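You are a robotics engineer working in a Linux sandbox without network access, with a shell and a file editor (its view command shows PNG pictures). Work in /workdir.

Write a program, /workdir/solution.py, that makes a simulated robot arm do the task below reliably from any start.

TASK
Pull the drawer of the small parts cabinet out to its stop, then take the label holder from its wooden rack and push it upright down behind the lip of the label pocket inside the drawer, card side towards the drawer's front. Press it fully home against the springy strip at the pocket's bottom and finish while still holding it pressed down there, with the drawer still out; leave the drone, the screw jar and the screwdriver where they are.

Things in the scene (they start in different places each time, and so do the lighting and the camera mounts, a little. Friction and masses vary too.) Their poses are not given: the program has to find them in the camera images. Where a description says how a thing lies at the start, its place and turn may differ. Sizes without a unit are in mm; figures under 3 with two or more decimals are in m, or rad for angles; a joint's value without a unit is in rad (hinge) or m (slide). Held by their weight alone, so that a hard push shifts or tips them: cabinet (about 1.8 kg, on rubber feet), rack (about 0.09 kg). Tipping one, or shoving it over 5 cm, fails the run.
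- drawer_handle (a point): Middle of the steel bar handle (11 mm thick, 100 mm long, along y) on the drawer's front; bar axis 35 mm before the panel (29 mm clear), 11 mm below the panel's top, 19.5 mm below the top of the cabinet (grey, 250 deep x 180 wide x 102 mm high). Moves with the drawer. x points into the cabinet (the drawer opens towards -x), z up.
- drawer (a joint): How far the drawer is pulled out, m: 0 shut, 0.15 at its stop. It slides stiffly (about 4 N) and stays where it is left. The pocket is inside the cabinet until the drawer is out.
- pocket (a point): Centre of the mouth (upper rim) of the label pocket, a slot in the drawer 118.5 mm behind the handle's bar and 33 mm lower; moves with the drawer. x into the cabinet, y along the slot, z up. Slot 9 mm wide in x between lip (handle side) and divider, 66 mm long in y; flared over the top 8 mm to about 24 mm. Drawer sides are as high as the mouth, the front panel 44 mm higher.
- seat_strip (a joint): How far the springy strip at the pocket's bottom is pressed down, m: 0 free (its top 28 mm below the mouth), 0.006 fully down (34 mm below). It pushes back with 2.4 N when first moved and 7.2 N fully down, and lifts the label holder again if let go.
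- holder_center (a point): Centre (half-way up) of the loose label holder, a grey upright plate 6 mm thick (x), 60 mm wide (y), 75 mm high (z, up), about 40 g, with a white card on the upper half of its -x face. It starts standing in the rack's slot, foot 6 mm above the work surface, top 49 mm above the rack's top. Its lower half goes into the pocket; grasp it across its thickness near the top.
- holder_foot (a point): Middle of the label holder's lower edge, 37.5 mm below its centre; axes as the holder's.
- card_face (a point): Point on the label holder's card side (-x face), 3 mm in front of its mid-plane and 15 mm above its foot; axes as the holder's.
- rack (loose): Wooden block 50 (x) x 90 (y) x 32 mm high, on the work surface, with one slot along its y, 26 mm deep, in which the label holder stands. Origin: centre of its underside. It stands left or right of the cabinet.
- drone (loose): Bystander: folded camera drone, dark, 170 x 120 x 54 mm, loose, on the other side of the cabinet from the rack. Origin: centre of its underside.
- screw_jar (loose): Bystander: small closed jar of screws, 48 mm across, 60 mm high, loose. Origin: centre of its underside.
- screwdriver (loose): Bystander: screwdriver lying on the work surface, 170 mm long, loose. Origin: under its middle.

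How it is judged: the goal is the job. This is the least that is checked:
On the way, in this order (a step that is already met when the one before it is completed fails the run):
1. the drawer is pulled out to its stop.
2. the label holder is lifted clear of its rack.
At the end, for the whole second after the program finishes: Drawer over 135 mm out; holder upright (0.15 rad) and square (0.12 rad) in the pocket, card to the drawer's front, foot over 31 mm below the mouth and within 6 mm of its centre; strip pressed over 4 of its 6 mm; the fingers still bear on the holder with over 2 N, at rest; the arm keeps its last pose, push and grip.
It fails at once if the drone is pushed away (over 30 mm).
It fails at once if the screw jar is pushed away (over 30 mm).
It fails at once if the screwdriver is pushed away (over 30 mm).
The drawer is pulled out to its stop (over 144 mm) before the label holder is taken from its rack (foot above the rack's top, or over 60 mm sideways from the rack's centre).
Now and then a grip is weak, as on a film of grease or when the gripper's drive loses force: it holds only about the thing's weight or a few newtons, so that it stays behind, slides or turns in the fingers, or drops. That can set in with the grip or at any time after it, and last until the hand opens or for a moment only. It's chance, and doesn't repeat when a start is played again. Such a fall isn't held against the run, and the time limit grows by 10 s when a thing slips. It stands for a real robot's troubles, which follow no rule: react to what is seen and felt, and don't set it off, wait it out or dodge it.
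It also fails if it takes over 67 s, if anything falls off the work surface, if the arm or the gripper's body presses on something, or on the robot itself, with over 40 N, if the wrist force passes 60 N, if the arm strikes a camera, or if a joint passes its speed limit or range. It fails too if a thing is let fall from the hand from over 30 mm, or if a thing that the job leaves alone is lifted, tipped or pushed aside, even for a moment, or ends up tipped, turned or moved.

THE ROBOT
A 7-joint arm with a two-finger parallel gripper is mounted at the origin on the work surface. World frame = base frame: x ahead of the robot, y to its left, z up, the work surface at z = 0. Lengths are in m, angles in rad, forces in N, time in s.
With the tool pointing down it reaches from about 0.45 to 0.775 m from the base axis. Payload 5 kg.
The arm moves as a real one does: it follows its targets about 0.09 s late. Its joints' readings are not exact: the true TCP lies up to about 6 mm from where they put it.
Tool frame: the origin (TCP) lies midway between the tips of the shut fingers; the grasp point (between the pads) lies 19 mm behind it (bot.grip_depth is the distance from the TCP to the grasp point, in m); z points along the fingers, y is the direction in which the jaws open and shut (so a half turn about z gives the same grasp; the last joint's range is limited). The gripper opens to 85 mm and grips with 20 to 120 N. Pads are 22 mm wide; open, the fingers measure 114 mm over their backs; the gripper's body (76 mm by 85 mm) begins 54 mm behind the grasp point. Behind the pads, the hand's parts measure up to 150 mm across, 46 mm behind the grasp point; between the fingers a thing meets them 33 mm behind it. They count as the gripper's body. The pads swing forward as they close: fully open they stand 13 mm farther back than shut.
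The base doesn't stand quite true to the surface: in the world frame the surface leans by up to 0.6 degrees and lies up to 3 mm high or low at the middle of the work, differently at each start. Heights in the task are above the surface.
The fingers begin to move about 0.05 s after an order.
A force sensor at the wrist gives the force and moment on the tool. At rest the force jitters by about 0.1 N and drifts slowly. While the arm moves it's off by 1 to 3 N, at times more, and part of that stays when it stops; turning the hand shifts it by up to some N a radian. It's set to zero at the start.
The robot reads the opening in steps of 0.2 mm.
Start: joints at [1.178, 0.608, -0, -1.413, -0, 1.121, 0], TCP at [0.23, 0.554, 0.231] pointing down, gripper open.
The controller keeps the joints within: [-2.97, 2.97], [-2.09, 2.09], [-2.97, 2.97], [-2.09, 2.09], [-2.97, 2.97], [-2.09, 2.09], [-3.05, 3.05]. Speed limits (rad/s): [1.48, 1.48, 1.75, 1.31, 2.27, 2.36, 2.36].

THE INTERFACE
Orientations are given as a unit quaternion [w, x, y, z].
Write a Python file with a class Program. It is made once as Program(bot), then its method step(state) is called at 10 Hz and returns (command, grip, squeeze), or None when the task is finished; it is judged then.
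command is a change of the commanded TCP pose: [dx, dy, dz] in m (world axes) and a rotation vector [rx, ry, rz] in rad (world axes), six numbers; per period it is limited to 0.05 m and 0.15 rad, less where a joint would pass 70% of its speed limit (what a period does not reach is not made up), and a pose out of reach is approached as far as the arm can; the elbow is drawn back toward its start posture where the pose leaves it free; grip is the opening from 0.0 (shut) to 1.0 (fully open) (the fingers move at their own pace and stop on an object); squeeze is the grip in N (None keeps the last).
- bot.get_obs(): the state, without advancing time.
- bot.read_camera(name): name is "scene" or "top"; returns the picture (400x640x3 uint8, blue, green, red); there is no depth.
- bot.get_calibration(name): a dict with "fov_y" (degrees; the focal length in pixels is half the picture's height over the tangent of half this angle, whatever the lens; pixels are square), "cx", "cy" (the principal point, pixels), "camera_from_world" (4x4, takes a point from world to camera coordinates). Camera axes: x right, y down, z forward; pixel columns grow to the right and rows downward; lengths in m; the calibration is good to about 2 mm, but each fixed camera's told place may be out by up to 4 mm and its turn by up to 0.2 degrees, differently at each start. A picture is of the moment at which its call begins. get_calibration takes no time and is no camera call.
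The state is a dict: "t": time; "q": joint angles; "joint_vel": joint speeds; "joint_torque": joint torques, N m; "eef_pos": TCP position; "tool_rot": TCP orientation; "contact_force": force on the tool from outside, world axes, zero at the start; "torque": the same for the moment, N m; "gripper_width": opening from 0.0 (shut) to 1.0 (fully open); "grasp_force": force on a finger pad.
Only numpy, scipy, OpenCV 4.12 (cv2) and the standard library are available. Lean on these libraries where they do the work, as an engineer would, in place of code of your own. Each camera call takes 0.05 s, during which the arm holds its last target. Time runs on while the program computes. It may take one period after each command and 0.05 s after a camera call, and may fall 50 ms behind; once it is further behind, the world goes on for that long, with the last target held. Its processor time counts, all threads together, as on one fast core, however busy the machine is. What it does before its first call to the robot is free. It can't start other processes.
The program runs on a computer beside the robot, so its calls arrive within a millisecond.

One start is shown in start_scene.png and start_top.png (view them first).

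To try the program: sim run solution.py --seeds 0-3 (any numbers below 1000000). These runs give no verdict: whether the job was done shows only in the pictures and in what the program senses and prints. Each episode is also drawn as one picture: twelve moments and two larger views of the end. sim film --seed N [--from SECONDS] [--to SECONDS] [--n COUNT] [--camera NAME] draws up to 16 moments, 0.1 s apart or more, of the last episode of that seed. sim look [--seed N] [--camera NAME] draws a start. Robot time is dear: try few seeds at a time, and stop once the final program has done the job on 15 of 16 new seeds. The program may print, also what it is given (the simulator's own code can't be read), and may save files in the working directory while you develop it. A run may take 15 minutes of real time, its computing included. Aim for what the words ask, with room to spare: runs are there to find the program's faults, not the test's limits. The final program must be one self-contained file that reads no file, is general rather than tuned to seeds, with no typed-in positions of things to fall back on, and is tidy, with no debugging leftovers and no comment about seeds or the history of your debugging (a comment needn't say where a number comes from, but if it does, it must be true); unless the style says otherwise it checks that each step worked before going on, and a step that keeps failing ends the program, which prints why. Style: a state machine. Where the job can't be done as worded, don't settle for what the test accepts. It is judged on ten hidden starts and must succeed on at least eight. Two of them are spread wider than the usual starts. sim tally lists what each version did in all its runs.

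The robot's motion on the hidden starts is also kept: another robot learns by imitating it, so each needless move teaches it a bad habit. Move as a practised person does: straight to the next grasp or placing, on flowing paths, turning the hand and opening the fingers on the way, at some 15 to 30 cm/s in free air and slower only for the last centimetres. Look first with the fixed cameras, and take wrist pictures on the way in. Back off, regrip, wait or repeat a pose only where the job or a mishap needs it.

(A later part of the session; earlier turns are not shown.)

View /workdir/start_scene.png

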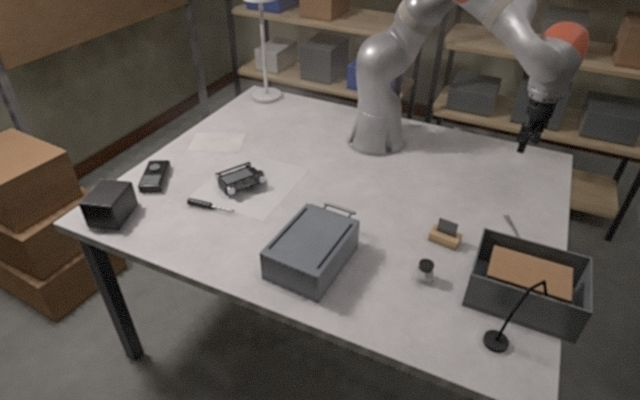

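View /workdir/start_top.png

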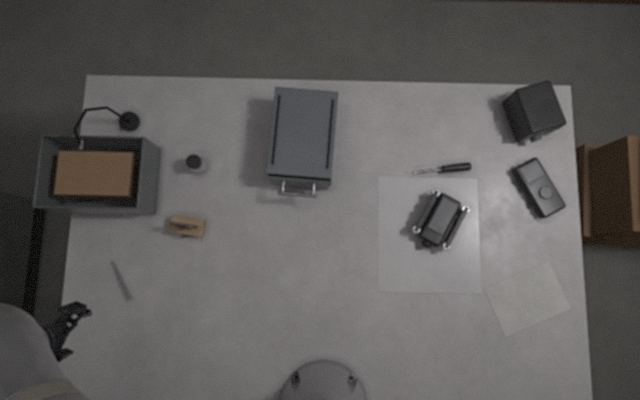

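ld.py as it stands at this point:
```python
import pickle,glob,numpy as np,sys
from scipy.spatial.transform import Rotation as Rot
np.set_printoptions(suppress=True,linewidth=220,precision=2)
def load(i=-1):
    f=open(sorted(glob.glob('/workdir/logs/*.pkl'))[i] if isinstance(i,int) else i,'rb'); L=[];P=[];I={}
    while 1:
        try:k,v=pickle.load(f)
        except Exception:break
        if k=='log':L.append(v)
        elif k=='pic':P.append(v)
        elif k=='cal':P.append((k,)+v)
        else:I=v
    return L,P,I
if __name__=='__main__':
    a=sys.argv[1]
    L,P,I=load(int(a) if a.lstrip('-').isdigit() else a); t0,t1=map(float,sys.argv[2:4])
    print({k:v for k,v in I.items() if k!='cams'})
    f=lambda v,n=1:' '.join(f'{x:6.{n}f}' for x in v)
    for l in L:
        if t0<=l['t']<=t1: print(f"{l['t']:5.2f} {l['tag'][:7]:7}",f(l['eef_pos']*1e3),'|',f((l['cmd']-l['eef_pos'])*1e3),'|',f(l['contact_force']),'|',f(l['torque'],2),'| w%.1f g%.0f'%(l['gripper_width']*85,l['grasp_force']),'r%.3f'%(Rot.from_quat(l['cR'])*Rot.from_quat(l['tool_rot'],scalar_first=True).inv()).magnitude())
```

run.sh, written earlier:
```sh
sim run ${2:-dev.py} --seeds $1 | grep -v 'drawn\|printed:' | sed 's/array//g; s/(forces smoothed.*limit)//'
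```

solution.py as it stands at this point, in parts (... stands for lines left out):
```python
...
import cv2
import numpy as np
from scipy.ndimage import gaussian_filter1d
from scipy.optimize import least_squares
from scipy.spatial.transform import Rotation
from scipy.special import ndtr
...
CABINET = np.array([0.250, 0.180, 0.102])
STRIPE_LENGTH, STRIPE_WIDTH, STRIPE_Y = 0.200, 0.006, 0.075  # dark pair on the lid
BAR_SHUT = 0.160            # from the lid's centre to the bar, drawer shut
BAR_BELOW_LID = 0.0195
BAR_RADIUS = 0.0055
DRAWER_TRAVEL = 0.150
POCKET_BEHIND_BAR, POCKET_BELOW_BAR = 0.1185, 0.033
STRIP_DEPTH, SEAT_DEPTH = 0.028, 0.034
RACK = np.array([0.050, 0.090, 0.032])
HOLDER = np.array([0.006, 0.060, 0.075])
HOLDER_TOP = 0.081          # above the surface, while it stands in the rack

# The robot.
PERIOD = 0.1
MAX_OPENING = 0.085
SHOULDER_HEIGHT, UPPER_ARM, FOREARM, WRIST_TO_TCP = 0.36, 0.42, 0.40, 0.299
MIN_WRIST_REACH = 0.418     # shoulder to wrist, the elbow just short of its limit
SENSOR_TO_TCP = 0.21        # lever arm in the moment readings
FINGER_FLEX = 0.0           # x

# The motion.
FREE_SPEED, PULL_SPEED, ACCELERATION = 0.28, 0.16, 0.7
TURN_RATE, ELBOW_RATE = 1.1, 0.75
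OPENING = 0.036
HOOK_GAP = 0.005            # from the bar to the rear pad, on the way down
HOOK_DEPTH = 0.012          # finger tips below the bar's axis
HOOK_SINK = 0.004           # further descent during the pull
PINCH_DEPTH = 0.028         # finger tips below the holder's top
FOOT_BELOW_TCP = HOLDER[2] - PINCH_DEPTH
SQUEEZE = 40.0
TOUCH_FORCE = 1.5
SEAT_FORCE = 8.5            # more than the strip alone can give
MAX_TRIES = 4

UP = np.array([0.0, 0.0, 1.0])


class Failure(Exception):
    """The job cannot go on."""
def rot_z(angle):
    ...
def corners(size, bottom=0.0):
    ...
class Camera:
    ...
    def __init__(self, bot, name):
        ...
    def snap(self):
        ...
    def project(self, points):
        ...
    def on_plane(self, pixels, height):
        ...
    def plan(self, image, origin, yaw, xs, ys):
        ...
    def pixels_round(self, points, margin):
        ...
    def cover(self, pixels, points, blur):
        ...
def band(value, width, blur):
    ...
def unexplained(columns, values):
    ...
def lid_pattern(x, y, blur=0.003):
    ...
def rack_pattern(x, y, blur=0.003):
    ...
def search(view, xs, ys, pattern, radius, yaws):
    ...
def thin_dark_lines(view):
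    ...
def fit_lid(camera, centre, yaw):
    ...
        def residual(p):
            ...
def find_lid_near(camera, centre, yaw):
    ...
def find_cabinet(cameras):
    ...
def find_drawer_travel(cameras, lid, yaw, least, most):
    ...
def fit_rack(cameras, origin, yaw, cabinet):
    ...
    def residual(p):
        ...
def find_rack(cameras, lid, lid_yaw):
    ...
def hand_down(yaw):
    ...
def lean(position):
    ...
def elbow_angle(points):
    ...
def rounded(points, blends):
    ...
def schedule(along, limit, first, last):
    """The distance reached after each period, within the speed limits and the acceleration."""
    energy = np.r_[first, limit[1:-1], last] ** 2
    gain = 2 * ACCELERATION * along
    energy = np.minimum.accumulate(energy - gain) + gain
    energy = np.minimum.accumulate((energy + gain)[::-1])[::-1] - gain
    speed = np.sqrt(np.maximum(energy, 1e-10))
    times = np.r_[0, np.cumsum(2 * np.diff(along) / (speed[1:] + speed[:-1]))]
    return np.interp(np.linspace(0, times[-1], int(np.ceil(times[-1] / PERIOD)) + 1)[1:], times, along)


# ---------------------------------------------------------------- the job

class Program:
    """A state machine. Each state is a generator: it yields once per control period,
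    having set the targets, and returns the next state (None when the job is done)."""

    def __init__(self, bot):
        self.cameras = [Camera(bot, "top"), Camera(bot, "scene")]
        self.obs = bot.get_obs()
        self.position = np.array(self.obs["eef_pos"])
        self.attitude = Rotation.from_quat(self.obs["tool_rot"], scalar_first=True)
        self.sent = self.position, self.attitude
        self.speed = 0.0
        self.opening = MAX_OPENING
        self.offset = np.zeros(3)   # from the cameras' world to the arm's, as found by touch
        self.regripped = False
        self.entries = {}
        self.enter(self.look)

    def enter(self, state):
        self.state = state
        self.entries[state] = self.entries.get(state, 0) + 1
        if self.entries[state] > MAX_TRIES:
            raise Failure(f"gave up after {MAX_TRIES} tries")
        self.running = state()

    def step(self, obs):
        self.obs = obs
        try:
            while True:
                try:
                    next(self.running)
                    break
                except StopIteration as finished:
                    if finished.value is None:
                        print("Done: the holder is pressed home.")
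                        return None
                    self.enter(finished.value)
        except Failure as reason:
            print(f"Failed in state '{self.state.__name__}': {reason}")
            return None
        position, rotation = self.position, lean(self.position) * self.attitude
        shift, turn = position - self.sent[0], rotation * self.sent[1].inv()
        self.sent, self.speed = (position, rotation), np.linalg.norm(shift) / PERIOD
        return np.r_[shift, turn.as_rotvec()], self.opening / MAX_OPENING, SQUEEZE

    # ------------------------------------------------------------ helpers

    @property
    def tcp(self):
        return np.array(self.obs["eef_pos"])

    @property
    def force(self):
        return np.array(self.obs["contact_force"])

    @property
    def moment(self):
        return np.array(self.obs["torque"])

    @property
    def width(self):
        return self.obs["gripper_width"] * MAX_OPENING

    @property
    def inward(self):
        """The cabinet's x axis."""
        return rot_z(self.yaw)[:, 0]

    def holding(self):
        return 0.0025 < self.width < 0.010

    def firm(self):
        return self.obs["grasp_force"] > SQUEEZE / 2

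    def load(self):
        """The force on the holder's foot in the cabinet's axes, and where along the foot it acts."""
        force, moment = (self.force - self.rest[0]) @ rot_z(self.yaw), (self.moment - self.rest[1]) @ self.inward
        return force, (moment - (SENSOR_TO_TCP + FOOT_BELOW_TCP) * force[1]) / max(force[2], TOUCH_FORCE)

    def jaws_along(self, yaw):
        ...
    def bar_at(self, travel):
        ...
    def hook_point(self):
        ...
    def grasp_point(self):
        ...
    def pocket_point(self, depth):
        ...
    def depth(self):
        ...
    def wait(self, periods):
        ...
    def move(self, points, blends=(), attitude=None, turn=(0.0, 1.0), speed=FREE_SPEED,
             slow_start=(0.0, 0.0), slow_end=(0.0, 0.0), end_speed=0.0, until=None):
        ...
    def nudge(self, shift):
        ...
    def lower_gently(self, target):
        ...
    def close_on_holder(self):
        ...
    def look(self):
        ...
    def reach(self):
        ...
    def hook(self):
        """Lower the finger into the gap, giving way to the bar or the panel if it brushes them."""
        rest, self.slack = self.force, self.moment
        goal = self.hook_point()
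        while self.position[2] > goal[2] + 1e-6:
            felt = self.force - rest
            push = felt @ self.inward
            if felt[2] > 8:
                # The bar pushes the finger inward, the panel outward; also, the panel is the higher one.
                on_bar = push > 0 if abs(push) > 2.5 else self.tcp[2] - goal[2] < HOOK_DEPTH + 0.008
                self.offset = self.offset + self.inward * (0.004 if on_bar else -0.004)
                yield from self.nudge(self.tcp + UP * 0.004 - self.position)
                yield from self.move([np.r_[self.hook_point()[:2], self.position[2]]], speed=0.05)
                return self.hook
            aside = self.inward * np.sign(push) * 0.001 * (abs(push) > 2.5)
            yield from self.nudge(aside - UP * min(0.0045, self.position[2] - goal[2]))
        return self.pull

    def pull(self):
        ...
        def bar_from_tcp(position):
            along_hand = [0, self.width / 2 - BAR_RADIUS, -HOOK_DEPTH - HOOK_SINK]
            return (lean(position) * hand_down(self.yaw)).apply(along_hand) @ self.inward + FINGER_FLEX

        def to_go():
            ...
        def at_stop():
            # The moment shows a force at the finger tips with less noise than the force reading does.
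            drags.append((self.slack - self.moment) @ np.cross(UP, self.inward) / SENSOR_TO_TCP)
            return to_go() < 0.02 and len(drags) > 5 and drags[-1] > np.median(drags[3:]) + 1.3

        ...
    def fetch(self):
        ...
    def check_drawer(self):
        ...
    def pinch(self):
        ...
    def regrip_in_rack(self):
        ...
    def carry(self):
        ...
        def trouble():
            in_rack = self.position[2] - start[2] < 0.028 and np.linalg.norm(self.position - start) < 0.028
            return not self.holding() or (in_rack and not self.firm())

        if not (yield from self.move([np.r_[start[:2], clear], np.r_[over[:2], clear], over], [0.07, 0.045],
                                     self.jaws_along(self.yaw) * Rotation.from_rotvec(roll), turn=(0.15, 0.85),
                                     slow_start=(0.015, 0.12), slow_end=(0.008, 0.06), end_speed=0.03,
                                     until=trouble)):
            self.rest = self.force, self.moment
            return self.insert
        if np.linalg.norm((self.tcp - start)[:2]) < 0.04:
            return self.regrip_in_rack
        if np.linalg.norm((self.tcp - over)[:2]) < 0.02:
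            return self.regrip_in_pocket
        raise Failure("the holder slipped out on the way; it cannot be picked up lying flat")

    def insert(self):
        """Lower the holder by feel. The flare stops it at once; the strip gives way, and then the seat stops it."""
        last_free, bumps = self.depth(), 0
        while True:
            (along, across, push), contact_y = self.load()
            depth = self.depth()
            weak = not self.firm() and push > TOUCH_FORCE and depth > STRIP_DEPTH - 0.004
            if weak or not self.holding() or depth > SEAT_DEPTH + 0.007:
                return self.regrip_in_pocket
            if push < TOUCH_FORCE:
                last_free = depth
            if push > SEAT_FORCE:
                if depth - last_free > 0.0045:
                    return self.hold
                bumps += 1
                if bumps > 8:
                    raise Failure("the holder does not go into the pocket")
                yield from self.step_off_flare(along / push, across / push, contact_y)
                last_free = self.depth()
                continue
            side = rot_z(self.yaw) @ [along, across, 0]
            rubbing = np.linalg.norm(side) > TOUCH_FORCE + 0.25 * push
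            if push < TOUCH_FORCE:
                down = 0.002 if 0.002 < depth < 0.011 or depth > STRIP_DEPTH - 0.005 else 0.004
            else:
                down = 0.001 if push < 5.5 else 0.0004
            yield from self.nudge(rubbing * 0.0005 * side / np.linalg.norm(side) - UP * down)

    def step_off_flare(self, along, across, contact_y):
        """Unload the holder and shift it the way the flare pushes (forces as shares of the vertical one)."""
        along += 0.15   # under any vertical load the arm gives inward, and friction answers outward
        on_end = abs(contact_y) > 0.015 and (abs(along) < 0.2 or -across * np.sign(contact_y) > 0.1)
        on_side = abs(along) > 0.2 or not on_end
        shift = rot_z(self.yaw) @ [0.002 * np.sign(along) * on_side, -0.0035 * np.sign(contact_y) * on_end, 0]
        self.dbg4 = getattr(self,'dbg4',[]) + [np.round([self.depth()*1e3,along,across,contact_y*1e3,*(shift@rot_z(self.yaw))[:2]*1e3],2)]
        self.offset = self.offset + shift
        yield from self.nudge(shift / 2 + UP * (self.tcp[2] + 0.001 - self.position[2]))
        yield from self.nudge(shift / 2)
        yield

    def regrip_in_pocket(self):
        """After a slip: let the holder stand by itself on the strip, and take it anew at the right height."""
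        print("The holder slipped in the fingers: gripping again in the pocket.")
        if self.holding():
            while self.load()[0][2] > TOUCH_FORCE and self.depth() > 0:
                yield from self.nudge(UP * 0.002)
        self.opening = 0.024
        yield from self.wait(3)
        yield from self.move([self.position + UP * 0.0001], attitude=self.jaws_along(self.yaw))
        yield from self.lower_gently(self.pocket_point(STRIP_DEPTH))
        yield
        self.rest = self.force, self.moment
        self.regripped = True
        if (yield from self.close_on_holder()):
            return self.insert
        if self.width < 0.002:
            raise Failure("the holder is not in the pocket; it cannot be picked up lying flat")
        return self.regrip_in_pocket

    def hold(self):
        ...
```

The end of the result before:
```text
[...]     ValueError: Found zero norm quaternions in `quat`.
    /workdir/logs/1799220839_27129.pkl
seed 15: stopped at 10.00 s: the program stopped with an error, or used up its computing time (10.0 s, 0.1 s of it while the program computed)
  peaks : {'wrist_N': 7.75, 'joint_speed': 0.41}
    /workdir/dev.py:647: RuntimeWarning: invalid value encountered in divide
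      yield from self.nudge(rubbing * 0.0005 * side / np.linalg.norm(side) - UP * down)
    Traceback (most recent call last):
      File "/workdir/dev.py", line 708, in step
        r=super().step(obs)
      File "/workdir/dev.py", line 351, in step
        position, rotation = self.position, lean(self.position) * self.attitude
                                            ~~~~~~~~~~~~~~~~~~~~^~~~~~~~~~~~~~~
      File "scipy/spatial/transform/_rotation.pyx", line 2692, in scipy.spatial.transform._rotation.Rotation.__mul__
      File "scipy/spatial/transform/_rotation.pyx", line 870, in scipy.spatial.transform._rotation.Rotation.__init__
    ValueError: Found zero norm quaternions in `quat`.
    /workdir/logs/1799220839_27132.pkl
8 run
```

```bash
cd /workdir; python3 - <<'EOF'
s=open('solution.py').read()
s=s.replace('''            side = rot_z(self.yaw) @ [along, across, 0]
            rubbing = np.linalg.norm(side) > TOUCH_FORCE + 0.25 * push
''','''            rub = np.hypot(along, across)
            aside = rot_z(self.yaw) @ [along, across, 0] * 0.0005 / rub if rub > TOUCH_FORCE + push / 4 else 0.0
''').replace("rubbing * 0.0005 * side / np.linalg.norm(side) - UP * down","aside - UP * down").replace("rub > TOUCH_FORCE + push / 4","rub > TOUCH_FORCE + abs(push) / 4")
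open('solution.py','w').write(s)
EOF
cat solution.py wrap.py probe.py > dev.py; ./run.sh 11 | tee o.txt; grep -q Done o.txt && ./run.sh 8,9,13,16,17,18,19
```

```text
seed 11: ran (16.6 s, 0.1 s of it while the program computed)
  peaks : {'wrist_N': 14.5, 'joint_speed': 0.4}
    /workdir/logs/1799220858_381.pkl
    Done: the holder is pressed home.
    look@0.0 reach@0.0 hook@3.2 pull@4.0 fetch@5.8 check_drawer@7.5 pinch@7.6 carry@7.8 insert@9.7 hold@14.9 | weak []
    offset [ 1.3132 -0.2232  0.    ] (True, 0.0001, ([4. , 4.1, 4.2, 9.7])) [([ 0.97, -1.69,  0.37,  0.03]), ([ 0.95, -0.72,  0.19, -0.01]), 0.146] [36.3 15.4  1.7] ('probe', [1.5, 1.4, 6.0, 0.5], 'centre', 0.1, 2.8)
1 run
seed 8: ran (15.0 s, 0.1 s of it while the program computed)
  peaks : {'wrist_N': 18.99, 'joint_speed': 0.67}
    /workdir/logs/1799220870_1146.pkl
    Failed in state 'insert': the holder does not go into the pocket
    look@0.0 reach@0.0 hook@2.9 pull@3.7 fetch@5.6 check_drawer@7.4 pinch@7.5 carry@7.7 insert@9.5 | weak []
    offset [ 0.671 -6.965  0.   ] (True, -0.004, ([4.7, 4.8, 4.9, 8.8])) [([ 0.94, -0.15,  0.03,  0.02]), ([0.96, 0.16, 0.03, 0.07]), 0.148] [([ 8.26,  0.03, -0.07, 20.28,  0.  , -3.5 ]), ([ 7.81,  0.1 , -0.  , 18.72,  0.  , -3.5 ]), ([  8.67,   0.13,  -0.04, -11.84,   2.  ,   0.  ]), ([  7.88,   0.06,   0.03, -10.99,   2.  ,   0.  ]), ([ 8.57, -0.06, -0.03,  8.39, -2.  , -0.  ]), ([ 7.78,  0.18,  0.03, -2.61,  2.  ,  0.  ]), ([ 8.64, -0.03, -0.  ,  3.33, -2.  , -0.  ]), ([ 7.82,  0.28,  0.08, -7.08,  2.  ,  0.  ])]
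seed 9: ran (23.39 s, 0.09 s of it while the program computed)
  peaks : {'wrist_N': 15.27, 'joint_speed': 0.56}
    /workdir/logs/1799220870_1147.pkl
    The holder slipped in the fingers: gripping again in the pocket.
    Done: the holder is pressed home.
    look@0.0 reach@0.0 hook@3.4 pull@4.2 fetch@6.2 check_drawer@7.8 pinch@7.9 carry@8.1 insert@9.7 regrip_in_pocket@19.8 insert@21.1 hold@21.7 | weak ['13.6:25', '13.7:25', '13.8:25', '13.9:25', '14.0:25', '14.1:25', '14.2:25', '14.3:25', '14.4:25', '14.5:25', '14.6:25', '14.7:25']
    offset [-5.2394 -0.5316  0.    ] (True, -0.0064, ([4.3, 4.3, 4.3, 9.4])) [([ 0.96, -1.41,  0.05, -0.09]), ([ 0.97, -0.96,  0.15,  0.21]), 0.149] [34.5 14.4 -5.2] ('probe', [1.0, 2.0, 14.6, 13.5], 'centre', -0.5, 0.5)
seed 13: ran (17.9 s, 0.1 s of it while the program computed)
  peaks : {'wrist_N': 15.54, 'joint_speed': 0.55}
    /workdir/logs/1799220870_1149.pkl
    Done: the holder is pressed home.
    look@0.0 reach@0.0 hook@3.2 pull@4.0 fetch@6.1 check_drawer@8.5 pinch@8.6 carry@8.8 insert@11.3 hold@16.2 | weak []
    offset [-5.2142  0.4462  0.    ] (True, -0.0064, ([4.3, 4.2, 4.3, 9.5])) [([ 0.97, -1.07,  0.22,  0.  ]), ([ 0.96, -1.3 ,  0.15,  0.09]), 0.147] [34.  15.3  9.2] ('probe', [1.1, 1.9, 2.9, 3.6], 'centre', -0.4, -0.4)
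seed 16: ran (17.31 s, 0.11 s of it while the program computed)
  peaks : {'wrist_N': 14.94, 'joint_speed': 0.37}
    /workdir/logs/1799220870_1151.pkl
    Done: the holder is pressed home.
    look@0.0 reach@0.0 hook@2.6 pull@3.4 fetch@5.1 check_drawer@7.5 pinch@7.6 carry@7.8 insert@10.4 hold@15.6 | weak []
    offset [ 1.3927 -0.0762  0.    ] (True, -0.0005, ([3.9, 4.1, 4.1, 8.3])) [([ 0.97, -1.98,  0.15, -0.04]), ([ 0.98, -1.76,  0.2 ,  0.06]), 0.148] [35.3 15.8 -2.1] ('probe', [1.0, 1.9, 0.5, 5.9], 'centre', -0.4, -2.7)
seed 17: ran (17.1 s, 0.1 s of it while the program computed)
  peaks : {'wrist_N': 16.56, 'joint_speed': 0.55}
    /workdir/logs/1799220881_2224.pkl
    Done: the holder is pressed home.
    look@0.0 reach@0.0 hook@3.0 pull@3.8 fetch@5.7 check_drawer@7.9 pinch@8.0 carry@8.2 insert@10.3 hold@15.4 | weak []
    offset [ 0.1386 -0.0063  0.    ] (True, -0.0017, ([4.2, 4.4, 4.3, 7.5])) [([ 0.97, -1.89,  0.15, -0.01]), ([ 0.98, -1.86,  0.15,  0.03]), 0.149] [35.8 16.4  0.6] ('probe', [1.4, 1.5, 2.9, 3.6], 'centre', -0.1, -0.4)
seed 18: ran (17.71 s, 0.11 s of it while the program computed)
  peaks : {'wrist_N': 15.28, 'joint_speed': 0.52}
    /workdir/logs/1799220881_2227.pkl
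    Done: the holder is pressed home.
    look@0.0 reach@0.0 hook@2.7 pull@3.5 fetch@5.2 check_drawer@7.8 pinch@7.9 carry@8.1 insert@10.6 hold@16.0 | weak []
    offset [-0.5858  0.0892  0.    ] (True, -0.0021, ([4.1, 4.2, 4.2, 8.2])) [([ 0.97, -1.78,  0.28,  0.18]), ([ 0.95, -1.14,  0.19, -0.31]), 0.15] [37.7 16.2  3.8] ('probe', [2.0, 1.0, 3.4, 3.1], 'centre', 0.5, 0.1)
seed 19: ran (17.91 s, 0.11 s of it while the program computed)
  peaks : {'wrist_N': 13.75, 'joint_speed': 0.43}
    /workdir/logs/1799220881_2231.pkl
    Done: the holder is pressed home.
    look@0.0 reach@0.0 hook@2.5 pull@3.3 fetch@5.2 check_drawer@8.0 pinch@8.1 carry@8.3 insert@11.1 hold@16.2 | weak []
    offset [-1.5276  0.2402  0.    ] (True, -0.0024, ([4.4, 4.2, 4.3, 8.7])) [([ 0.96, -0.74,  0.09,  0.06]), ([ 0.96, -0.88,  0.07, -0.18]), 0.143] [34.9 14.1 -5.9] ('probe', [1.9, 1.0, 5.9, 0.6], 'centre', 0.4, 2.7)
7 run
```

```bash
cd /workdir; python3 ld.py logs/1799220870_1146.pkl 9.4 14 | cut -c1-150; python3 ld.py logs/1799220870_1147.pkl 10 23| cut -c1-150 | awk 'NR<25||NR%4==0||NR>92'
```

```text
{'offset': array([ 0.  , -0.01,  0.  ]), 'lid': array([0.66, 0.  , 0.1 ]), 'yaw': np.float64(0.10393045521432345), 'travel': np.float64(0.148005809903
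 9.40 carry    465.5  -16.5  113.0 |    0.2   -0.0   -6.1 |    1.1    0.0   -1.4 |  -0.01   0.02  -0.01 | w5.3 g43 r0.001
 9.50 insert   465.6  -16.5  105.8 |    0.1    0.0   -4.3 |   -0.3    1.0   -0.7 |   0.01   0.01   0.02 | w5.3 g43 r0.000
 9.60 insert   465.6  -16.5  100.7 |    0.1    0.0   -3.2 |    0.9    0.3   -0.4 |  -0.00   0.00   0.01 | w5.3 g43 r0.000
 9.70 insert   465.7  -16.5   96.6 |    0.0   -0.0   -3.1 |    0.1   -0.3   -0.4 |  -0.02   0.02   0.01 | w5.3 g43 r0.000
 9.80 insert   465.7  -16.5   92.6 |    0.0   -0.0   -3.1 |    0.7   -0.1    0.3 |  -0.00   0.01   0.02 | w5.3 g43 r0.000
 9.90 insert   465.6  -16.5   89.3 |    0.1    0.0   -1.7 |    0.7   -0.1   -0.4 |  -0.02   0.01   0.01 | w5.3 g43 r0.000
10.00 insert   465.9  -16.6   87.3 |   -0.2    0.0   -1.7 |   -2.4   -0.6   18.2 |  -0.03   0.89   0.01 | w5.3 g46 r0.000
10.10 insert   465.8  -17.0   86.8 |    0.1   -1.2    1.5 |    3.7    1.2   -0.5 |   0.16  -1.11  -0.09 | w5.3 g43 r0.000
10.20 insert   466.1  -18.7   88.1 |   -0.1   -1.3    0.2 |    0.6    0.2    1.2 |   0.07  -0.00   0.01 | w5.3 g43 r0.001
10.30 insert   466.1  -19.9   88.3 |   -0.0   -0.1    0.0 |    1.1   -0.0   -0.3 |   0.04  -0.12  -0.00 | w5.3 g43 r0.000
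10.40 insert   466.3  -20.0   87.7 |    0.2   -0.3   -1.4 |   -1.0    0.9   14.3 |   0.24   0.42   0.02 | w5.3 g45 r0.000
10.50 insert   466.6  -20.8   87.4 |    0.0   -1.3    1.4 |    2.2    2.6   -1.9 |   0.58  -0.48  -0.04 | w5.3 g43 r0.000
10.60 insert   466.7  -22.4   88.6 |    0.1   -1.4    0.2 |    0.7    0.4    0.1 |  -0.01  -0.01   0.00 | w5.3 g43 r0.000
10.70 insert   466.8  -23.7   88.7 |    0.0   -0.1    0.0 |    0.4    0.2   -0.2 |  -0.03  -0.01   0.01 | w5.3 g43 r0.000
10.80 insert   466.9  -23.8   88.1 |   -0.0    0.0   -1.4 |    0.3    0.4    3.2 |  -0.01   0.01   0.01 | w5.3 g43 r0.000
10.90 insert   467.1  -23.8   86.9 |   -0.3   -0.0   -1.1 |   -0.5    0.3   16.4 |  -0.39   0.29  -0.02 | w5.3 g45 r0.001
11.00 insert   467.2  -23.8   86.8 |    0.6    0.1    1.1 |   -1.8   -0.0   13.5 |  -0.47   0.51  -0.04 | w5.3 g45 r0.000
11.10 insert   468.2  -23.7   87.9 |    0.6    0.1    0.0 |   -0.6    0.0    4.7 |  -0.18   0.27  -0.03 | w5.3 g44 r0.000
11.20 insert   468.7  -23.6   88.0 |    0.1    0.0   -0.1 |   -0.6    0.3    3.7 |  -0.16   0.23  -0.04 | w5.3 g44 r0.000
11.30 insert   468.9  -23.6   87.7 |   -0.0    0.0   -0.8 |   -1.3    1.2   10.6 |  -0.08   0.45  -0.04 | w5.3 g45 r0.000
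11.40 insert   469.1  -23.6   87.7 |    0.7    0.1    1.0 |   -1.3    0.0    5.8 |  -0.31   0.43  -0.04 | w5.3 g44 r0.000
11.50 insert   470.1  -23.5   88.6 |    0.7    0.1    0.1 |    0.5    0.2   -0.8 |   0.00  -0.01   0.01 | w5.3 g43 r0.000
11.60 insert   470.7  -23.4   88.7 |    0.1    0.0    0.0 |    0.6    0.1   -0.8 |   0.01  -0.01  -0.02 | w5.3 g43 r0.000
11.70 insert   470.8  -23.4   88.0 |    0.0    0.0   -1.4 |   -1.4   -0.2    7.6 |  -0.02   0.33   0.00 | w5.3 g44 r0.000
11.80 insert   470.8  -23.4   87.0 |   -0.0    0.0   -0.7 |   -3.9   -0.0   17.5 |  -0.10   1.09  -0.03 | w5.3 g46 r0.000
11.90 insert   470.6  -23.4   87.1 |   -0.8   -0.1    0.9 |   -0.2    0.7   14.4 |   0.11   0.06  -0.02 | w5.3 g45 r0.000
12.00 insert   469.9  -23.5   88.1 |   -1.1   -0.1   -0.1 |    0.8    0.2    2.2 |  -0.06  -0.14   0.03 | w5.3 g43 r0.001
12.10 insert   469.0  -23.6   88.1 |   -0.2   -0.0   -0.1 |    0.4   -0.0    2.1 |  -0.04  -0.16   0.03 | w5.3 g43 r0.000
12.20 insert   469.0  -23.6   87.8 |   -0.2   -0.0   -0.8 |    0.0    1.3    8.2 |   0.06  -0.01   0.01 | w5.3 g44 r0.000
12.30 insert   469.2  -23.5   87.8 |    0.6    0.0    1.0 |   -1.6    0.1    4.9 |  -0.17   0.35  -0.02 | w5.3 g44 r0.000
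12.40 insert   470.1  -23.5   88.7 |    0.7    0.1    0.1 |    0.8   -0.1   -0.2 |  -0.00  -0.00   0.02 | w5.3 g43 r0.000
12.50 insert   470.7  -23.4   88.8 |    0.1    0.0    0.0 |    0.8    0.1   -0.2 |   0.02  -0.01   0.02 | w5.3 g43 r0.000
12.60 insert   470.8  -23.4   88.1 |   -0.0    0.0   -1.4 |    0.0   -0.0    1.8 |   0.01   0.03  -0.01 | w5.3 g43 r0.000
12.70 insert   470.9  -23.4   86.9 |   -0.1   -0.0   -1.1 |   -3.6    0.5   18.0 |  -0.07   1.10  -0.03 | w5.3 g46 r0.000
12.80 insert   470.5  -23.4   86.8 |   -0.7   -0.1    1.1 |    0.2    1.0   13.4 |   0.16   0.07   0.00 | w5.3 g45 r0.000
12.90 insert   470.0  -23.5   88.0 |   -1.1   -0.1   -0.0 |    1.8    0.3    3.2 |  -0.09  -0.26   0.01 | w5.3 g43 r0.001
13.00 insert   469.1  -23.6   88.0 |   -0.3   -0.0   -0.1 |    1.4    0.3    2.4 |  -0.06  -0.20   0.02 | w5.3 g43 r0.000
13.10 insert   469.1  -23.5   87.7 |   -0.2   -0.0   -0.8 |    0.9    1.9    8.8 |   0.15  -0.05   0.01 | w5.3 g44 r0.001
13.20 insert   469.3  -23.5   87.8 |    0.5    0.0    0.9 |   -0.9    0.9    4.6 |  -0.10   0.33  -0.04 | w5.3 g44 r0.000
13.30 insert   470.1  -23.4   88.6 |    0.7    0.0    0.1 |    0.9    0.4   -0.2 |   0.03  -0.02   0.02 | w5.3 g43 r0.000
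13.40 insert   470.7  -23.4   88.7 |    0.1    0.0    0.0 |    0.7   -0.2   -0.6 |  -0.00  -0.02   0.01 | w5.3 g43 r0.000
13.50 insert   470.8  -23.4   88.1 |   -0.0    0.0   -1.4 |    0.1    0.3    2.1 |   0.06   0.05   0.02 | w5.3 g43 r0.000
13.60 insert   470.9  -23.3   86.9 |   -0.1   -0.1   -1.1 |   -4.0    1.4   18.9 |  -0.13   1.10  -0.07 | w5.3 g46 r0.000
{'offset': array([-0.01, -0.  ,  0.  ]), 'lid': array([ 0.71, -0.12,  0.1 ]), 'yaw': np.float64(0.10235574480060172), 'travel': np.float64(0.148831670
10.09 insert   517.7 -138.7   90.6 |    0.1   -0.0   -1.7 |   -0.5   -0.2   -1.0 |  -0.00   0.00  -0.00 | w5.5 g25 r0.000
10.19 insert   517.7 -138.7   88.5 |    0.0   -0.0   -1.5 |   -0.1    0.0   -0.6 |  -0.01  -0.01  -0.01 | w5.5 g25 r0.000
10.29 insert   517.7 -138.7   86.5 |    0.0   -0.0   -1.5 |    0.1    0.0   -0.5 |   0.01  -0.00  -0.00 | w5.5 g25 r0.000
10.39 insert   517.7 -138.7   84.5 |    0.0   -0.0   -1.5 |    0.2   -0.0   -0.9 |   0.00  -0.01   0.01 | w5.5 g25 r0.000
10.49 insert   517.8 -138.7   81.8 |   -0.0    0.0   -2.9 |   -0.3    0.3   -0.5 |  -0.00  -0.01   0.00 | w5.5 g25 r0.000
10.59 insert   517.7 -138.7   78.3 |    0.0   -0.0   -2.4 |   -0.5   -0.1   -0.7 |   0.01   0.02  -0.02 | w5.5 g25 r0.000
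10.69 insert   517.6 -138.6   76.2 |    0.1   -0.0   -0.2 |   -0.4   -0.4   -1.2 |   0.00  -0.01   0.00 | w5.5 g25 r0.000
10.79 insert   517.7 -138.7   75.9 |    0.0   -0.0    0.0 |   -0.3    0.1   -0.4 |  -0.01  -0.00  -0.02 | w5.5 g25 r0.000
10.89 insert   517.8 -138.6   75.9 |    0.4    0.0    0.0 |   -0.1    0.1   -0.4 |  -0.01  -0.00   0.00 | w5.5 g25 r0.000
10.99 insert   518.3 -138.6   75.9 |    0.4    0.0    0.0 |    0.1    0.2   -0.7 |  -0.00  -0.01  -0.01 | w5.5 g25 r0.000
11.09 insert   518.7 -138.5   75.9 |    0.5    0.0    0.0 |   -1.9   -0.1    0.1 |  -0.06   0.45  -0.05 | w5.5 g26 r0.000
11.19 insert   518.6 -138.6   75.9 |   -0.8   -0.1    0.1 |   -0.1   -0.2   -0.6 |  -0.02   0.01   0.00 | w5.5 g25 r0.000
11.29 insert   517.8 -138.7   75.9 |   -0.1   -0.0    0.0 |   -0.4   -0.3   -0.3 |   0.00  -0.01  -0.00 | w5.5 g25 r0.000
11.39 insert   517.6 -138.7   75.9 |   -0.3   -0.1    0.0 |    0.2   -0.4   -0.6 |   0.01   0.00   0.00 | w5.5 g25 r0.000
11.49 insert   517.1 -138.7   75.9 |   -0.4   -0.0    0.0 |   -0.4   -0.1   -0.3 |   0.00  -0.01  -0.00 | w5.5 g25 r0.000
11.59 insert   516.6 -138.8   75.9 |   -0.4   -0.0    0.0 |   -0.4   -0.3   -1.1 |   0.00  -0.00   0.01 | w5.5 g25 r0.000
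11.69 insert   516.1 -138.8   75.9 |   -0.4   -0.0    0.0 |   -0.2   -0.2   -0.8 |   0.01  -0.01  -0.03 | w5.5 g25 r0.000
11.79 insert   515.8 -138.9   76.0 |   -0.5   -0.0   -0.0 |    2.0    0.3   -1.5 |   0.08  -0.58  -0.05 | w5.5 g25 r0.000
11.89 insert   516.2 -138.8   76.0 |    1.5    0.1   -0.0 |   -0.7   -0.5   -0.6 |   0.01   0.03   0.02 | w5.5 g25 r0.000
11.99 insert   517.5 -138.7   75.9 |    0.2    0.0    0.0 |    0.4   -0.4   -0.8 |   0.02  -0.03   0.01 | w5.5 g25 r0.000
12.09 insert   517.7 -138.5   75.9 |   -0.0    0.3    0.0 |   -0.3   -0.2   -1.1 |   0.00  -0.02  -0.00 | w5.5 g25 r0.000
12.19 insert   517.7 -138.1   75.9 |   -0.0    0.4    0.0 |    0.2   -0.3   -0.9 |  -0.01  -0.03   0.01 | w5.5 g25 r0.000
12.29 insert   517.6 -137.6   75.9 |   -0.0    0.4    0.0 |    0.1    0.1   -1.0 |   0.01   0.02   0.00 | w5.5 g25 r0.000
12.69 insert   517.4 -135.6   75.9 |   -0.0    0.4    0.0 |    0.3   -0.7   -0.5 |  -0.09  -0.02   0.00 | w5.5 g25 r0.000
13.09 insert   517.2 -133.6   75.9 |   -0.0    0.4    0.0 |    0.1   -0.8   -0.7 |  -0.11  -0.02   0.00 | w5.5 g25 r0.000
13.49 insert   517.0 -131.6   75.9 |   -0.0    0.4    0.0 |   -0.3   -1.0   -0.7 |  -0.10  -0.03   0.00 | w5.5 g25 r0.000
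13.89 insert   516.8 -129.6   75.9 |   -0.0    0.4    0.0 |   -0.1   -0.9   -0.8 |  -0.10   0.00   0.01 | w5.5 g25 r0.000
14.29 insert   516.6 -127.6   75.9 |   -0.0    0.4    0.0 |    0.1   -0.7   -1.0 |  -0.12  -0.01   0.00 | w5.5 g25 r0.000
14.69 insert   516.4 -125.7   75.9 |   -0.0    0.4    0.0 |    0.3   -1.0   -0.4 |  -0.10  -0.01   0.00 | w5.5 g25 r0.000
15.09 insert   516.8 -128.3   75.9 |    1.0  -10.4    0.0 |   -0.2    3.3   -0.9 |   0.20   0.02  -0.01 | w5.5 g25 r0.001
15.49 insert   517.8 -139.8   75.9 |    0.1   -0.4    0.0 |   -0.4    0.2   -0.8 |   0.08   0.01   0.01 | w5.5 g25 r0.000
15.89 insert   518.0 -141.7   75.9 |    0.1   -0.4    0.0 |    0.2    0.6   -0.4 |   0.09   0.01   0.00 | w5.5 g25 r0.000
16.29 insert   518.2 -143.7   75.9 |    0.1   -0.4    0.0 |   -0.6    0.5   -0.5 |   0.10   0.00   0.00 | w5.5 g25 r0.000
16.69 insert   518.4 -145.7   75.9 |    0.1   -0.4    0.0 |   -0.4    0.5   -0.8 |   0.11   0.00   0.00 | w5.5 g25 r0.000
17.09 insert   518.6 -147.7   75.9 |    0.1   -0.4    0.0 |   -0.3    0.1   -0.6 |   0.11  -0.01  -0.01 | w5.5 g25 r0.000
17.49 insert   518.8 -149.7   75.9 |    0.1   -0.4    0.0 |   -0.1    0.5   -0.1 |   0.10  -0.00   0.01 | w5.5 g25 r0.000
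17.89 insert   519.1 -151.6   76.0 |    0.0   -0.5   -0.0 |   -0.7    1.1    0.7 |   0.22   0.03  -0.01 | w5.5 g25 r0.000
18.29 insert   517.8 -138.7   74.7 |   -0.1    0.0   -2.8 |   -0.0   -0.0    0.1 |  -0.05  -0.00   0.01 | w5.5 g25 r0.000
18.69 insert   517.8 -138.7   65.8 |   -0.1    0.0   -0.9 |   -0.0    0.0    3.0 |   0.00   0.02  -0.00 | w5.5 g31 r0.000
19.09 insert   517.8 -138.7   61.8 |   -0.1    0.0   -0.8 |    0.1   -0.4    2.7 |   0.01  -0.04   0.01 | w5.7 g25 r0.000
19.19 insert   517.8 -138.7   60.8 |   -0.1    0.0   -0.8 |    0.1   -0.3    2.4 |   0.01  -0.04  -0.01 | w5.7 g25 r0.000
19.29 insert   517.8 -138.7   59.8 |   -0.1    0.0   -0.8 |    0.3   -0.2    2.1 |  -0.00  -0.05   0.01 | w5.7 g25 r0.000
19.39 insert   517.8 -138.7   58.8 |   -0.1    0.0   -0.8 |    0.4   -0.0    2.4 |   0.01  -0.07   0.01 | w5.7 g25 r0.000
19.49 insert   517.8 -138.7   57.8 |   -0.1    0.0   -0.9 |   -0.0   -0.3    4.1 |   0.01   0.03  -0.01 | w5.5 g43 r0.000
19.59 insert   517.8 -138.7   56.8 |   -0.1    0.0   -0.9 |   -0.4   -0.2    4.7 |   0.02   0.07   0.00 | w5.5 g44 r0.000
19.69 insert   517.8 -138.7   56.0 |   -0.1    0.0   -0.5 |   -0.5    0.1    5.6 |  -0.01   0.08   0.01 | w5.5 g44 r0.000
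19.79 regrip_  517.9 -138.7   55.6 |   -0.1    0.0   -0.5 |   -0.6    0.1    5.7 |   0.02   0.12  -0.01 | w5.5 g44 r0.000
19.89 regrip_  517.8 -138.7   55.9 |   -0.1    0.0    1.2 |   -0.0   -0.1    3.5 |  -0.01   0.02   0.01 | w5.5 g44 r0.000
19.99 regrip_  517.8 -138.7   57.7 |   -0.1    0.0    1.4 |   -0.5    0.4    2.5 |   0.01   0.01  -0.01 | w5.5 g44 r0.000
20.09 regrip_  517.8 -138.7   59.7 |   -0.1    0.0    1.5 |   -0.2    0.0    1.1 |   0.01  -0.06  -0.01 | w5.5 g43 r0.000
20.19 regrip_  517.7 -138.7   61.6 |   -0.0    0.0    1.5 |    0.0   -0.2   -1.1 |  -0.06  -0.01   0.00 | w5.5 g43 r0.000
20.29 regrip_  517.8 -138.7   63.0 |   -0.0    0.0    0.2 |   -0.0   -0.0    0.1 |   0.02  -0.01  -0.01 | w11.4 g0 r0.000
20.39 regrip_  517.7 -138.7   63.1 |   -0.0    0.0    0.0 |   -0.0    0.2   -0.4 |   0.01  -0.01  -0.01 | w23.7 g0 r0.000
20.49 regrip_  517.7 -138.7   63.1 |   -0.0    0.0    0.0 |   -0.3    0.1   -0.5 |   0.00  -0.03  -0.00 | w24.1 g0 r0.000
20.59 regrip_  517.7 -138.7   63.2 |   -0.0    0.0    0.1 |   -0.1    0.1   -0.2 |  -0.01   0.01  -0.02 | w24.1 g0 r0.000
20.69 regrip_  517.7 -138.6   64.1 |    0.1   -0.0    2.0 |    0.1   -0.3   -0.8 |   0.01  -0.02   0.00 | w24.1 g0 r0.000
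20.79 regrip_  517.7 -138.7   66.8 |    0.0   -0.0    2.2 |   -0.2    0.1   -0.6 |   0.02   0.01   0.02 | w24.1 g0 r0.000
20.89 regrip_  517.8 -138.7   68.7 |   -0.1    0.0    0.2 |   -0.1    0.1    0.2 |  -0.00  -0.00  -0.02 | w24.1 g0 r0.000
20.99 regrip_  517.8 -138.7   68.9 |   -0.0    0.0    0.0 |    0.2   -0.4   -0.1 |  -0.00  -0.01  -0.01 | w18.2 g0 r0.000
21.09 insert   517.7 -138.7   69.0 |   -0.0    0.0   -0.0 |    0.1    0.2    1.4 |   0.01   0.02   0.00 | w5.3 g44 r0.000
21.19 insert   517.8 -138.7   68.4 |   -0.1    0.0   -1.4 |   -0.1   -0.0    1.6 |   0.03   0.09  -0.00 | w5.3 g44 r0.000
21.29 insert   517.8 -138.7   66.6 |   -0.1    0.0   -1.6 |   -0.8    0.0    3.0 |   0.01   0.09   0.01 | w5.3 g44 r0.000
21.39 insert   517.8 -138.7   64.9 |   -0.1    0.0   -1.0 |   -0.9    0.1    5.0 |  -0.01   0.14  -0.01 | w5.3 g44 r0.000
21.49 insert   517.8 -138.7   63.9 |   -0.1    0.0   -0.9 |   -0.7    0.3    5.7 |   0.02   0.19   0.01 | w5.3 g45 r0.000
21.59 insert   517.8 -138.7   63.1 |   -0.1    0.0   -0.5 |   -0.9    0.3    6.1 |   0.03   0.20  -0.01 | w5.3 g45 r0.000
21.69 hold     517.9 -138.7   62.7 |   -0.2    0.0   -0.6 |   -2.2    0.8   13.7 |   0.13   0.51  -0.01 | w5.3 g46 r0.000
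21.79 hold     517.9 -138.7   62.5 |   -0.2    0.0   -0.4 |   -2.8    0.7   14.4 |   0.12   0.64  -0.00 | w5.3 g46 r0.000
21.89 hold     517.9 -138.7   62.5 |   -0.2    0.1   -0.3 |   -2.6    1.2   14.7 |   0.13   0.65  -0.03 | w5.3 g46 r0.000
21.99 hold     517.9 -138.7   62.5 |   -0.2    0.0   -0.3 |   -2.7    0.9   14.6 |   0.13   0.66   0.01 | w5.3 g46 r0.000
```

```bash
cd /workdir; python3 - <<'EOF'
s=open('solution.py').read()
a=s.index('    def insert(self)'); b=s.index('    def regrip_in_pocket')
s=s[:a]+'''    def insert(self):
        """Lower the holder by feel. The flare stops it at once; the strip gives way, and then the seat stops it."""
        last_free = last_soft = self.depth()
        while True:
            force, _ = self.load()
            push, rub, depth = force[2], np.hypot(*force[:2]), self.depth()
            weak = not self.firm() and push > TOUCH_FORCE and depth > STRIP_DEPTH - 0.004
            if weak or not self.holding() or depth > SEAT_DEPTH + 0.007:
                return self.regrip_in_pocket
            if push > SEAT_FORCE:
                return self.hold if last_soft - last_free > 0.0038 else self.leave_flare
            last_soft = depth
            if push < TOUCH_FORCE:
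                last_free = depth
                down = 0.002 if 0.002 < depth < 0.010 else 0.003
                if depth < 0.004 and rub < TOUCH_FORCE:
                    self.rest = self.rest + 0.35 * (self.wrench - self.rest)
            else:
                down = 0.001 if push < 5.5 else 0.0003
            rubbing = rub > TOUCH_FORCE + abs(push) / 4
            aside = rot_z(self.yaw) @ force * [1, 1, 0] * 0.0005 / rub if rubbing else 0.0
            yield from self.nudge(aside - UP * down)

    def leave_flare(self):
        """The foot is caught on the flare. If plainly at one end, step away from that end;
        otherwise touch the flare's sides and ends and go to the middle."""
        _, contact = self.load()
        start = self.position
        self.dbg4 = getattr(self,'dbg4',[]) + [np.round([self.depth()*1e3,contact*1e3],1)]
        yield from self.nudge(UP * (self.tcp[2] + 0.0015 - self.position[2]))
        if abs(contact) > 0.02 and self.entries[self.leave_flare] == 1:
            yield from self.nudge(-self.sideways * np.sign(contact) * 0.0035)
        else:
            yield
            for axis in (self.inward, self.sideways):
                home, free = self.position, self.wrench
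                room = []
                for direction in (axis, -axis):
                    while (self.position - home) @ direction < 0.02:
                        yield from self.nudge(direction * 0.001)
                        felt = self.wrench - free
                        if np.cross(felt[3:], UP) @ direction > 0.25 or felt[2] > 4:
                            break
                    room.append((self.tcp - home) @ direction)
                    yield from self.nudge(home - self.position if len(room) == 1 else
                                          home + axis * (room[0] - room[1]) / 2 - self.position)
                    yield
                self.dbg4.append(np.round(room,4)*1e3)
        yield
        self.offset = self.offset + (self.position - start) * [1, 1, 0]
        return self.insert

'''+s[b:]
s=s.replace('''    @property
    def moment(self):
        return np.array(self.obs["torque"])
''','''    @property
    def wrench(self):
        return np.r_[self.obs["contact_force"], self.obs["torque"]]
''')
s=s.replace('''    def holding(self):''','''    @property
    def sideways(self):
        """The cabinet's y axis."""
        return rot_z(self.yaw)[:, 1]

    def holding(self):''')
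s=s.replace('''        force, moment = (self.force - self.rest[0]) @ rot_z(self.yaw), (self.moment - self.rest[1]) @ self.inward
        return force, (moment - (SENSOR''','''        force, moment = (self.wrench - self.rest).reshape(2, 3) @ rot_z(self.yaw)
        return force, (moment[0] - (SENSOR''')
s=s.replace("self.rest = self.force, self.moment","self.rest = self.wrench")
s=s.replace('''        rest, self.slack = self.force, self.moment
''','''        self.rest = self.wrench
''').replace('''            felt = self.force - rest
            push = felt @ self.inward
''','''            felt = (self.wrench - self.rest)[:3]
            push = felt @ self.inward
''').replace("(self.slack - self.moment) @ np.cross(UP, self.inward)","(self.rest - self.wrench)[3:] @ self.sideways")
s=s.replace(" + FINGER_FLEX","").replace("FINGER_FLEX = 0.0           # x\n","")
open('solution.py','w').write(s)
EOF
cat > inj.py <<'EOF'
_P3=Program
class Program(_P3):
    def enter(s,state):
        n=state.__name__; first=state not in s.entries
        if first:
            if n=='carry' and 'pocket' in FAULT: s.offset=s.offset+rot_z(s.yaw)@FAULT['pocket']
            if n=='reach' and 'hook' in FAULT: s.offset=s.offset+s.inward*FAULT['hook']
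            if n=='reach' and 'flip' in FAULT: s.half_turn=np.pi
            if n=='fetch' and 'rack' in FAULT: s.rack=s.rack+FAULT['rack']
        if n=='fetch' and first and 'short' in FAULT: s.stop_felt=False
        super().enter(state)
    def step(s,obs):
        if 'short' in FAULT and s.state.__name__=='pull' and s.entries[s.pull]==1 and (s.tcp-s.bar_at(.15))@s.inward<FAULT['short']:
            s.felt_bar=s.tcp+s.inward*.0125-s.inward*.009; s.stop_felt=False; s.running=s._stop()
        r=super().step(obs)
        if r is not None and 'drop' in FAULT and not hasattr(s,'dr') and FAULT['drop'](s): s.dr=FAULT.get('n',1)
        if r is not None and getattr(s,'dr',0)>0:
            s.dr-=1; r=(r[0],.1,r[2])
        return r
    def _stop(s):
        yield; yield
        s.felt_bar=s.tcp+s.inward*.0125
        return s.fetch
EOF
cat > fault.sh <<'EOF'
(cat solution.py wrap.py; echo "FAULT=$2"; cat inj.py) > devf_$1.py; echo "== $2"; ./run.sh $1 devf_$1.py | grep -v ' run$'; rm devf_$1.py
EOF
chmod +x fault.sh; ./fault.sh 8 "{}"; ./fault.sh 17 "{'pocket':[0,.006,0],'hook':.007}"; ./fault.sh 18 "{'pocket':[-.004,-.002,0],'hook':-.007}"
```

```text
== {}
seed 8: ran (19.51 s, 0.11 s of it while the program computed)
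  peaks : {'wrist_N': 15.69, 'joint_speed': 0.67}
    /workdir/logs/1799220975_8207.pkl
    Done: the holder is pressed home.
    look@0.0 reach@0.0 hook@2.9 pull@3.7 fetch@5.6 check_drawer@7.4 pinch@7.5 carry@7.7 insert@9.5 leave_flare@10.1 insert@16.2 hold@17.8 | weak []
    offset [-2.1251 -0.2171  0.    ] (True, -0.004, ([4.7, 4.8, 4.8, 8.7])) [([0.94, 0.  , 0.03, 0.03]), ([0.96, 0.27, 0.06, 0.06]), 0.148] [34.7 16.   4. ] [([8.3, 1.4]), ([5.1, 1. ]), ([20.2, 20.2])]
== {'pocket':[0,.006,0],'hook':.007}
seed 17: ran (14.81 s, 0.11 s of it while the program computed)
  peaks : {'wrist_N': 17.84, 'joint_speed': 0.55}
    /workdir/logs/1799220989_8961.pkl
    Done: the holder is pressed home.
    look@0.0 reach@0.0 hook@3.0 pull@3.8 fetch@6.0 check_drawer@8.2 pinch@8.3 carry@8.5 insert@10.7 leave_flare@11.4 insert@11.7 hold@13.1 | weak []
    offset [0.3339 2.487  0.    ] (True, -0.0079, ([4.2, 4.2, 4.3, 7.2])) [([ 0.97, -1.07,  0.1 , -0.  ]), ([ 0.98, -1.19,  0.11,  0.  ]), 0.149] [35.8 16.6 10.6] [([ 9.8, 38.4])]
== {'pocket':[-.004,-.002,0],'hook':-.007}
seed 18: ran (26.2 s, 0.1 s of it while the program computed)
  peaks : {'wrist_N': 15.14, 'joint_speed': 0.52}
    /workdir/logs/1799221000_9813.pkl
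    Done: the holder is pressed home.
    look@0.0 reach@0.0 hook@2.7 pull@3.5 fetch@4.8 check_drawer@7.4 pinch@7.5 carry@7.7 insert@10.2 leave_flare@10.9 insert@16.5 leave_flare@16.7 insert@22.9 hold@24.5 | weak []
    offset [-0.5289 -1.9459  0.    ] (True, 0.0059, ([5.2, 4.4, 3.8, 9.9])) [([ 0.97, -0.58,  0.06,  0.23]), ([ 0.95, -0.98,  0.16, -0.23]), 0.15] [37.5 15.4  8.9] [([9.8, 4.3]), ([1.2, 0.1]), ([20.2, 20.2]), ([10.1, 11. ]), ([7.2, 0.1]), ([20.2, 20.2])]
```

```bash
cd /workdir; python3 - <<'EOF'
s=open('solution.py').read()
a=s.index('    def leave_flare(self)'); b=s.index('    def regrip_in_pocket')
s=s[:a]+'''    def realign(self):
        """The foot is caught above the slot. A load on one corner means the slot's end: step away from it.
        Otherwise, or if that was not enough, touch both sides of the flare and go to the middle."""
        _, contact = self.load()
        on_end = abs(contact) > 0.018
        start = self.position
        self.dbg4 = getattr(self,'dbg4',[]) + [np.round([self.depth()*1e3,contact*1e3],1)]
        yield from self.nudge(UP * (self.tcp[2] + 0.0025 - self.position[2]))
        if on_end:
            yield from self.nudge(-self.sideways * np.sign(contact) * 0.004)
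        if not on_end or self.entries[self.realign] > 1:
            yield
            home, sides = self.position, []
            for sign in (1, -1):
                yield from self.nudge(home - self.position)
                for _ in range(12):
                    yield from self.nudge(sign * 0.0012 * self.inward)
                    if self.drag() * sign < -1.2:
                        break
                sides.append((self.tcp - home) @ self.inward)
            self.dbg4.append(np.round(sides,4)*1e3)
            yield from self.nudge(home + np.mean(sides) * self.inward - self.position)
        yield
        self.offset = self.offset + (self.position - start) * [1, 1, 0]
        return self.insert

'''+s[b:]
s=s.replace("self.leave_flare","self.realign")
s=s.replace('''            # The moment shows a force at the finger tips with less noise than the force reading does.
            drags.append((self.rest - self.wrench)[3:] @ self.sideways / SENSOR_TO_TCP)
''','''            drags.append(self.drag())
''')
s=s.replace('''    def load(self):''','''    def drag(self):
        """The inward force near the finger tips, from the moment, which is less noisy than the force."""
        return (self.rest - self.wrench)[3:] @ self.sideways / SENSOR_TO_TCP

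    def load(self):''')
s=s.replace("MAX_TRIES = 4","MAX_TRIES = 6").replace("The flare stops it at once;","The rim stops it at once;")
open('solution.py','w').write(s)
EOF
./fault.sh 18 "{'pocket':[-.004,-.006,0],'hook':-.010}" > o1 & ./fault.sh 20 "{'drop':lambda s:s.state.__name__=='carry','n':4,'hook':.011}" >o2 & ./fault.sh 21 "{'flip':1,'drop':lambda s:s.state.__name__=='carry' and s.depth()>-.025 and abs((s.tcp-s.pocket_point(0))[1])<.02,'n':4}" > o3 &  ./fault.sh 22 "{'short':.06}" > o4; wait; cat o1 o2 o3 o4
```

```text
== {'pocket':[-.004,-.006,0],'hook':-.010}
seed 18: ran (20.8 s, 0.1 s of it while the program computed)
  peaks : {'wrist_N': 18.4, 'joint_speed': 0.52}
    /workdir/logs/1799221050_10841.pkl
    The holder slipped in the fingers: gripping again in the pocket.
    Done: the holder is pressed home.
    look@0.0 reach@0.0 hook@2.7 pull@3.5 fetch@4.8 check_drawer@7.4 pinch@7.5 carry@7.7 insert@10.2 realign@10.9 insert@12.5 realign@12.9 insert@14.1 realign@14.3 insert@15.5 hold@16.5 regrip_in_pocket@16.8 insert@18.1 hold@19.1 | weak ['12.8:6']
    offset [0.9662 1.8715 0.    ] (True, 0.0062, ([5.1, 4.3, 3.9, 7.4])) [([ 0.97, -3.3 ,  0.6 ,  0.18]), ([ 0.95, -3.54,  0.68, -0.25]), 0.15] [ 34.2  13.1 -10.9] [([10.1,  3.1]), ([ 8.6, -1.2]), ([ 15. , -24.9]), ([ 2.6, -1.1]), ([ 15.9, -38. ]), ([ 2.3, -1.1])]
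== {'drop':lambda s:s.state.__name__=='carry','n':4,'hook':.011}
seed 20: ran (16.01 s, 0.11 s of it while the program computed)
  peaks : {'wrist_N': 58.58, 'joint_speed': 0.47}
    /workdir/logs/1799221050_10834.pkl
    Weak grip at the rack: gripping again.
    Done: the holder is pressed home.
    look@0.0 reach@0.0 hook@2.8 hook@3.5 pull@4.0 fetch@6.2 check_drawer@8.6 pinch@8.7 carry@8.9 regrip_in_rack@9.0 pinch@9.6 carry@9.9 insert@12.4 hold@14.3 | weak ['9.0:0']
    offset [-2.1805 -0.0118  0.    ] (True, -0.0095, ([4.7, 4.7, 4.7, 9.7])) [([0.9 , 0.14, 0.01, 0.15]), ([ 0.87, -0.77, -0.08, -0.17]), 0.143] [37.6 16.2 -6.2]
== {'flip':1,'drop':lambda s:s.state.__name__=='carry' and s.depth()>-.025 and abs((s.tcp-s.pocket_point(0))[1])<.02,'n':4}
seed 21: ran (21.4 s, 0.1 s of it while the program computed)
  peaks : {'wrist_N': 15.98, 'joint_speed': 0.47}
    /workdir/logs/1799221050_10839.pkl
    The holder slipped in the fingers: gripping again in the pocket.
    Done: the holder is pressed home.
    look@0.0 reach@0.0 hook@3.5 pull@4.3 fetch@6.3 check_drawer@8.2 pinch@8.3 carry@8.5 insert@10.5 realign@10.9 insert@12.1 realign@12.3 insert@13.6 realign@13.9 insert@15.1 hold@15.7 regrip_in_pocket@16.0 insert@17.9 realign@18.0 insert@19.2 hold@19.7 | weak ['10.5:0']
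    offset [ -4.7194 -11.436    0.    ] (True, -0.0056, ([4.3, 4.3, 6.2, 8.1])) [([ 0.96, -2.45,  0.45, -0.2 ]), ([ 0.97, -2.52,  0.4 ,  0.15]), 0.149] [35.1 15.9 39.1] [([ 3.7, 13.6]), ([ 2.6, -2.6]), ([ 4.4, 24. ]), ([ 2.5, -2.6]), ([ 6.8, 23.8]), ([ 2.6, -1.3]), ([28.9, 28. ]), ([ 1.1, -2.3])]
== {'short':.06}
seed 22: stopped at 67.00 s: out of time (67.0 s, 0.11 s of it while the program computed)
  peaks : {'wrist_N': 7.58, 'joint_speed': 0.47}
    /workdir/logs/1799221050_10840.pkl
```

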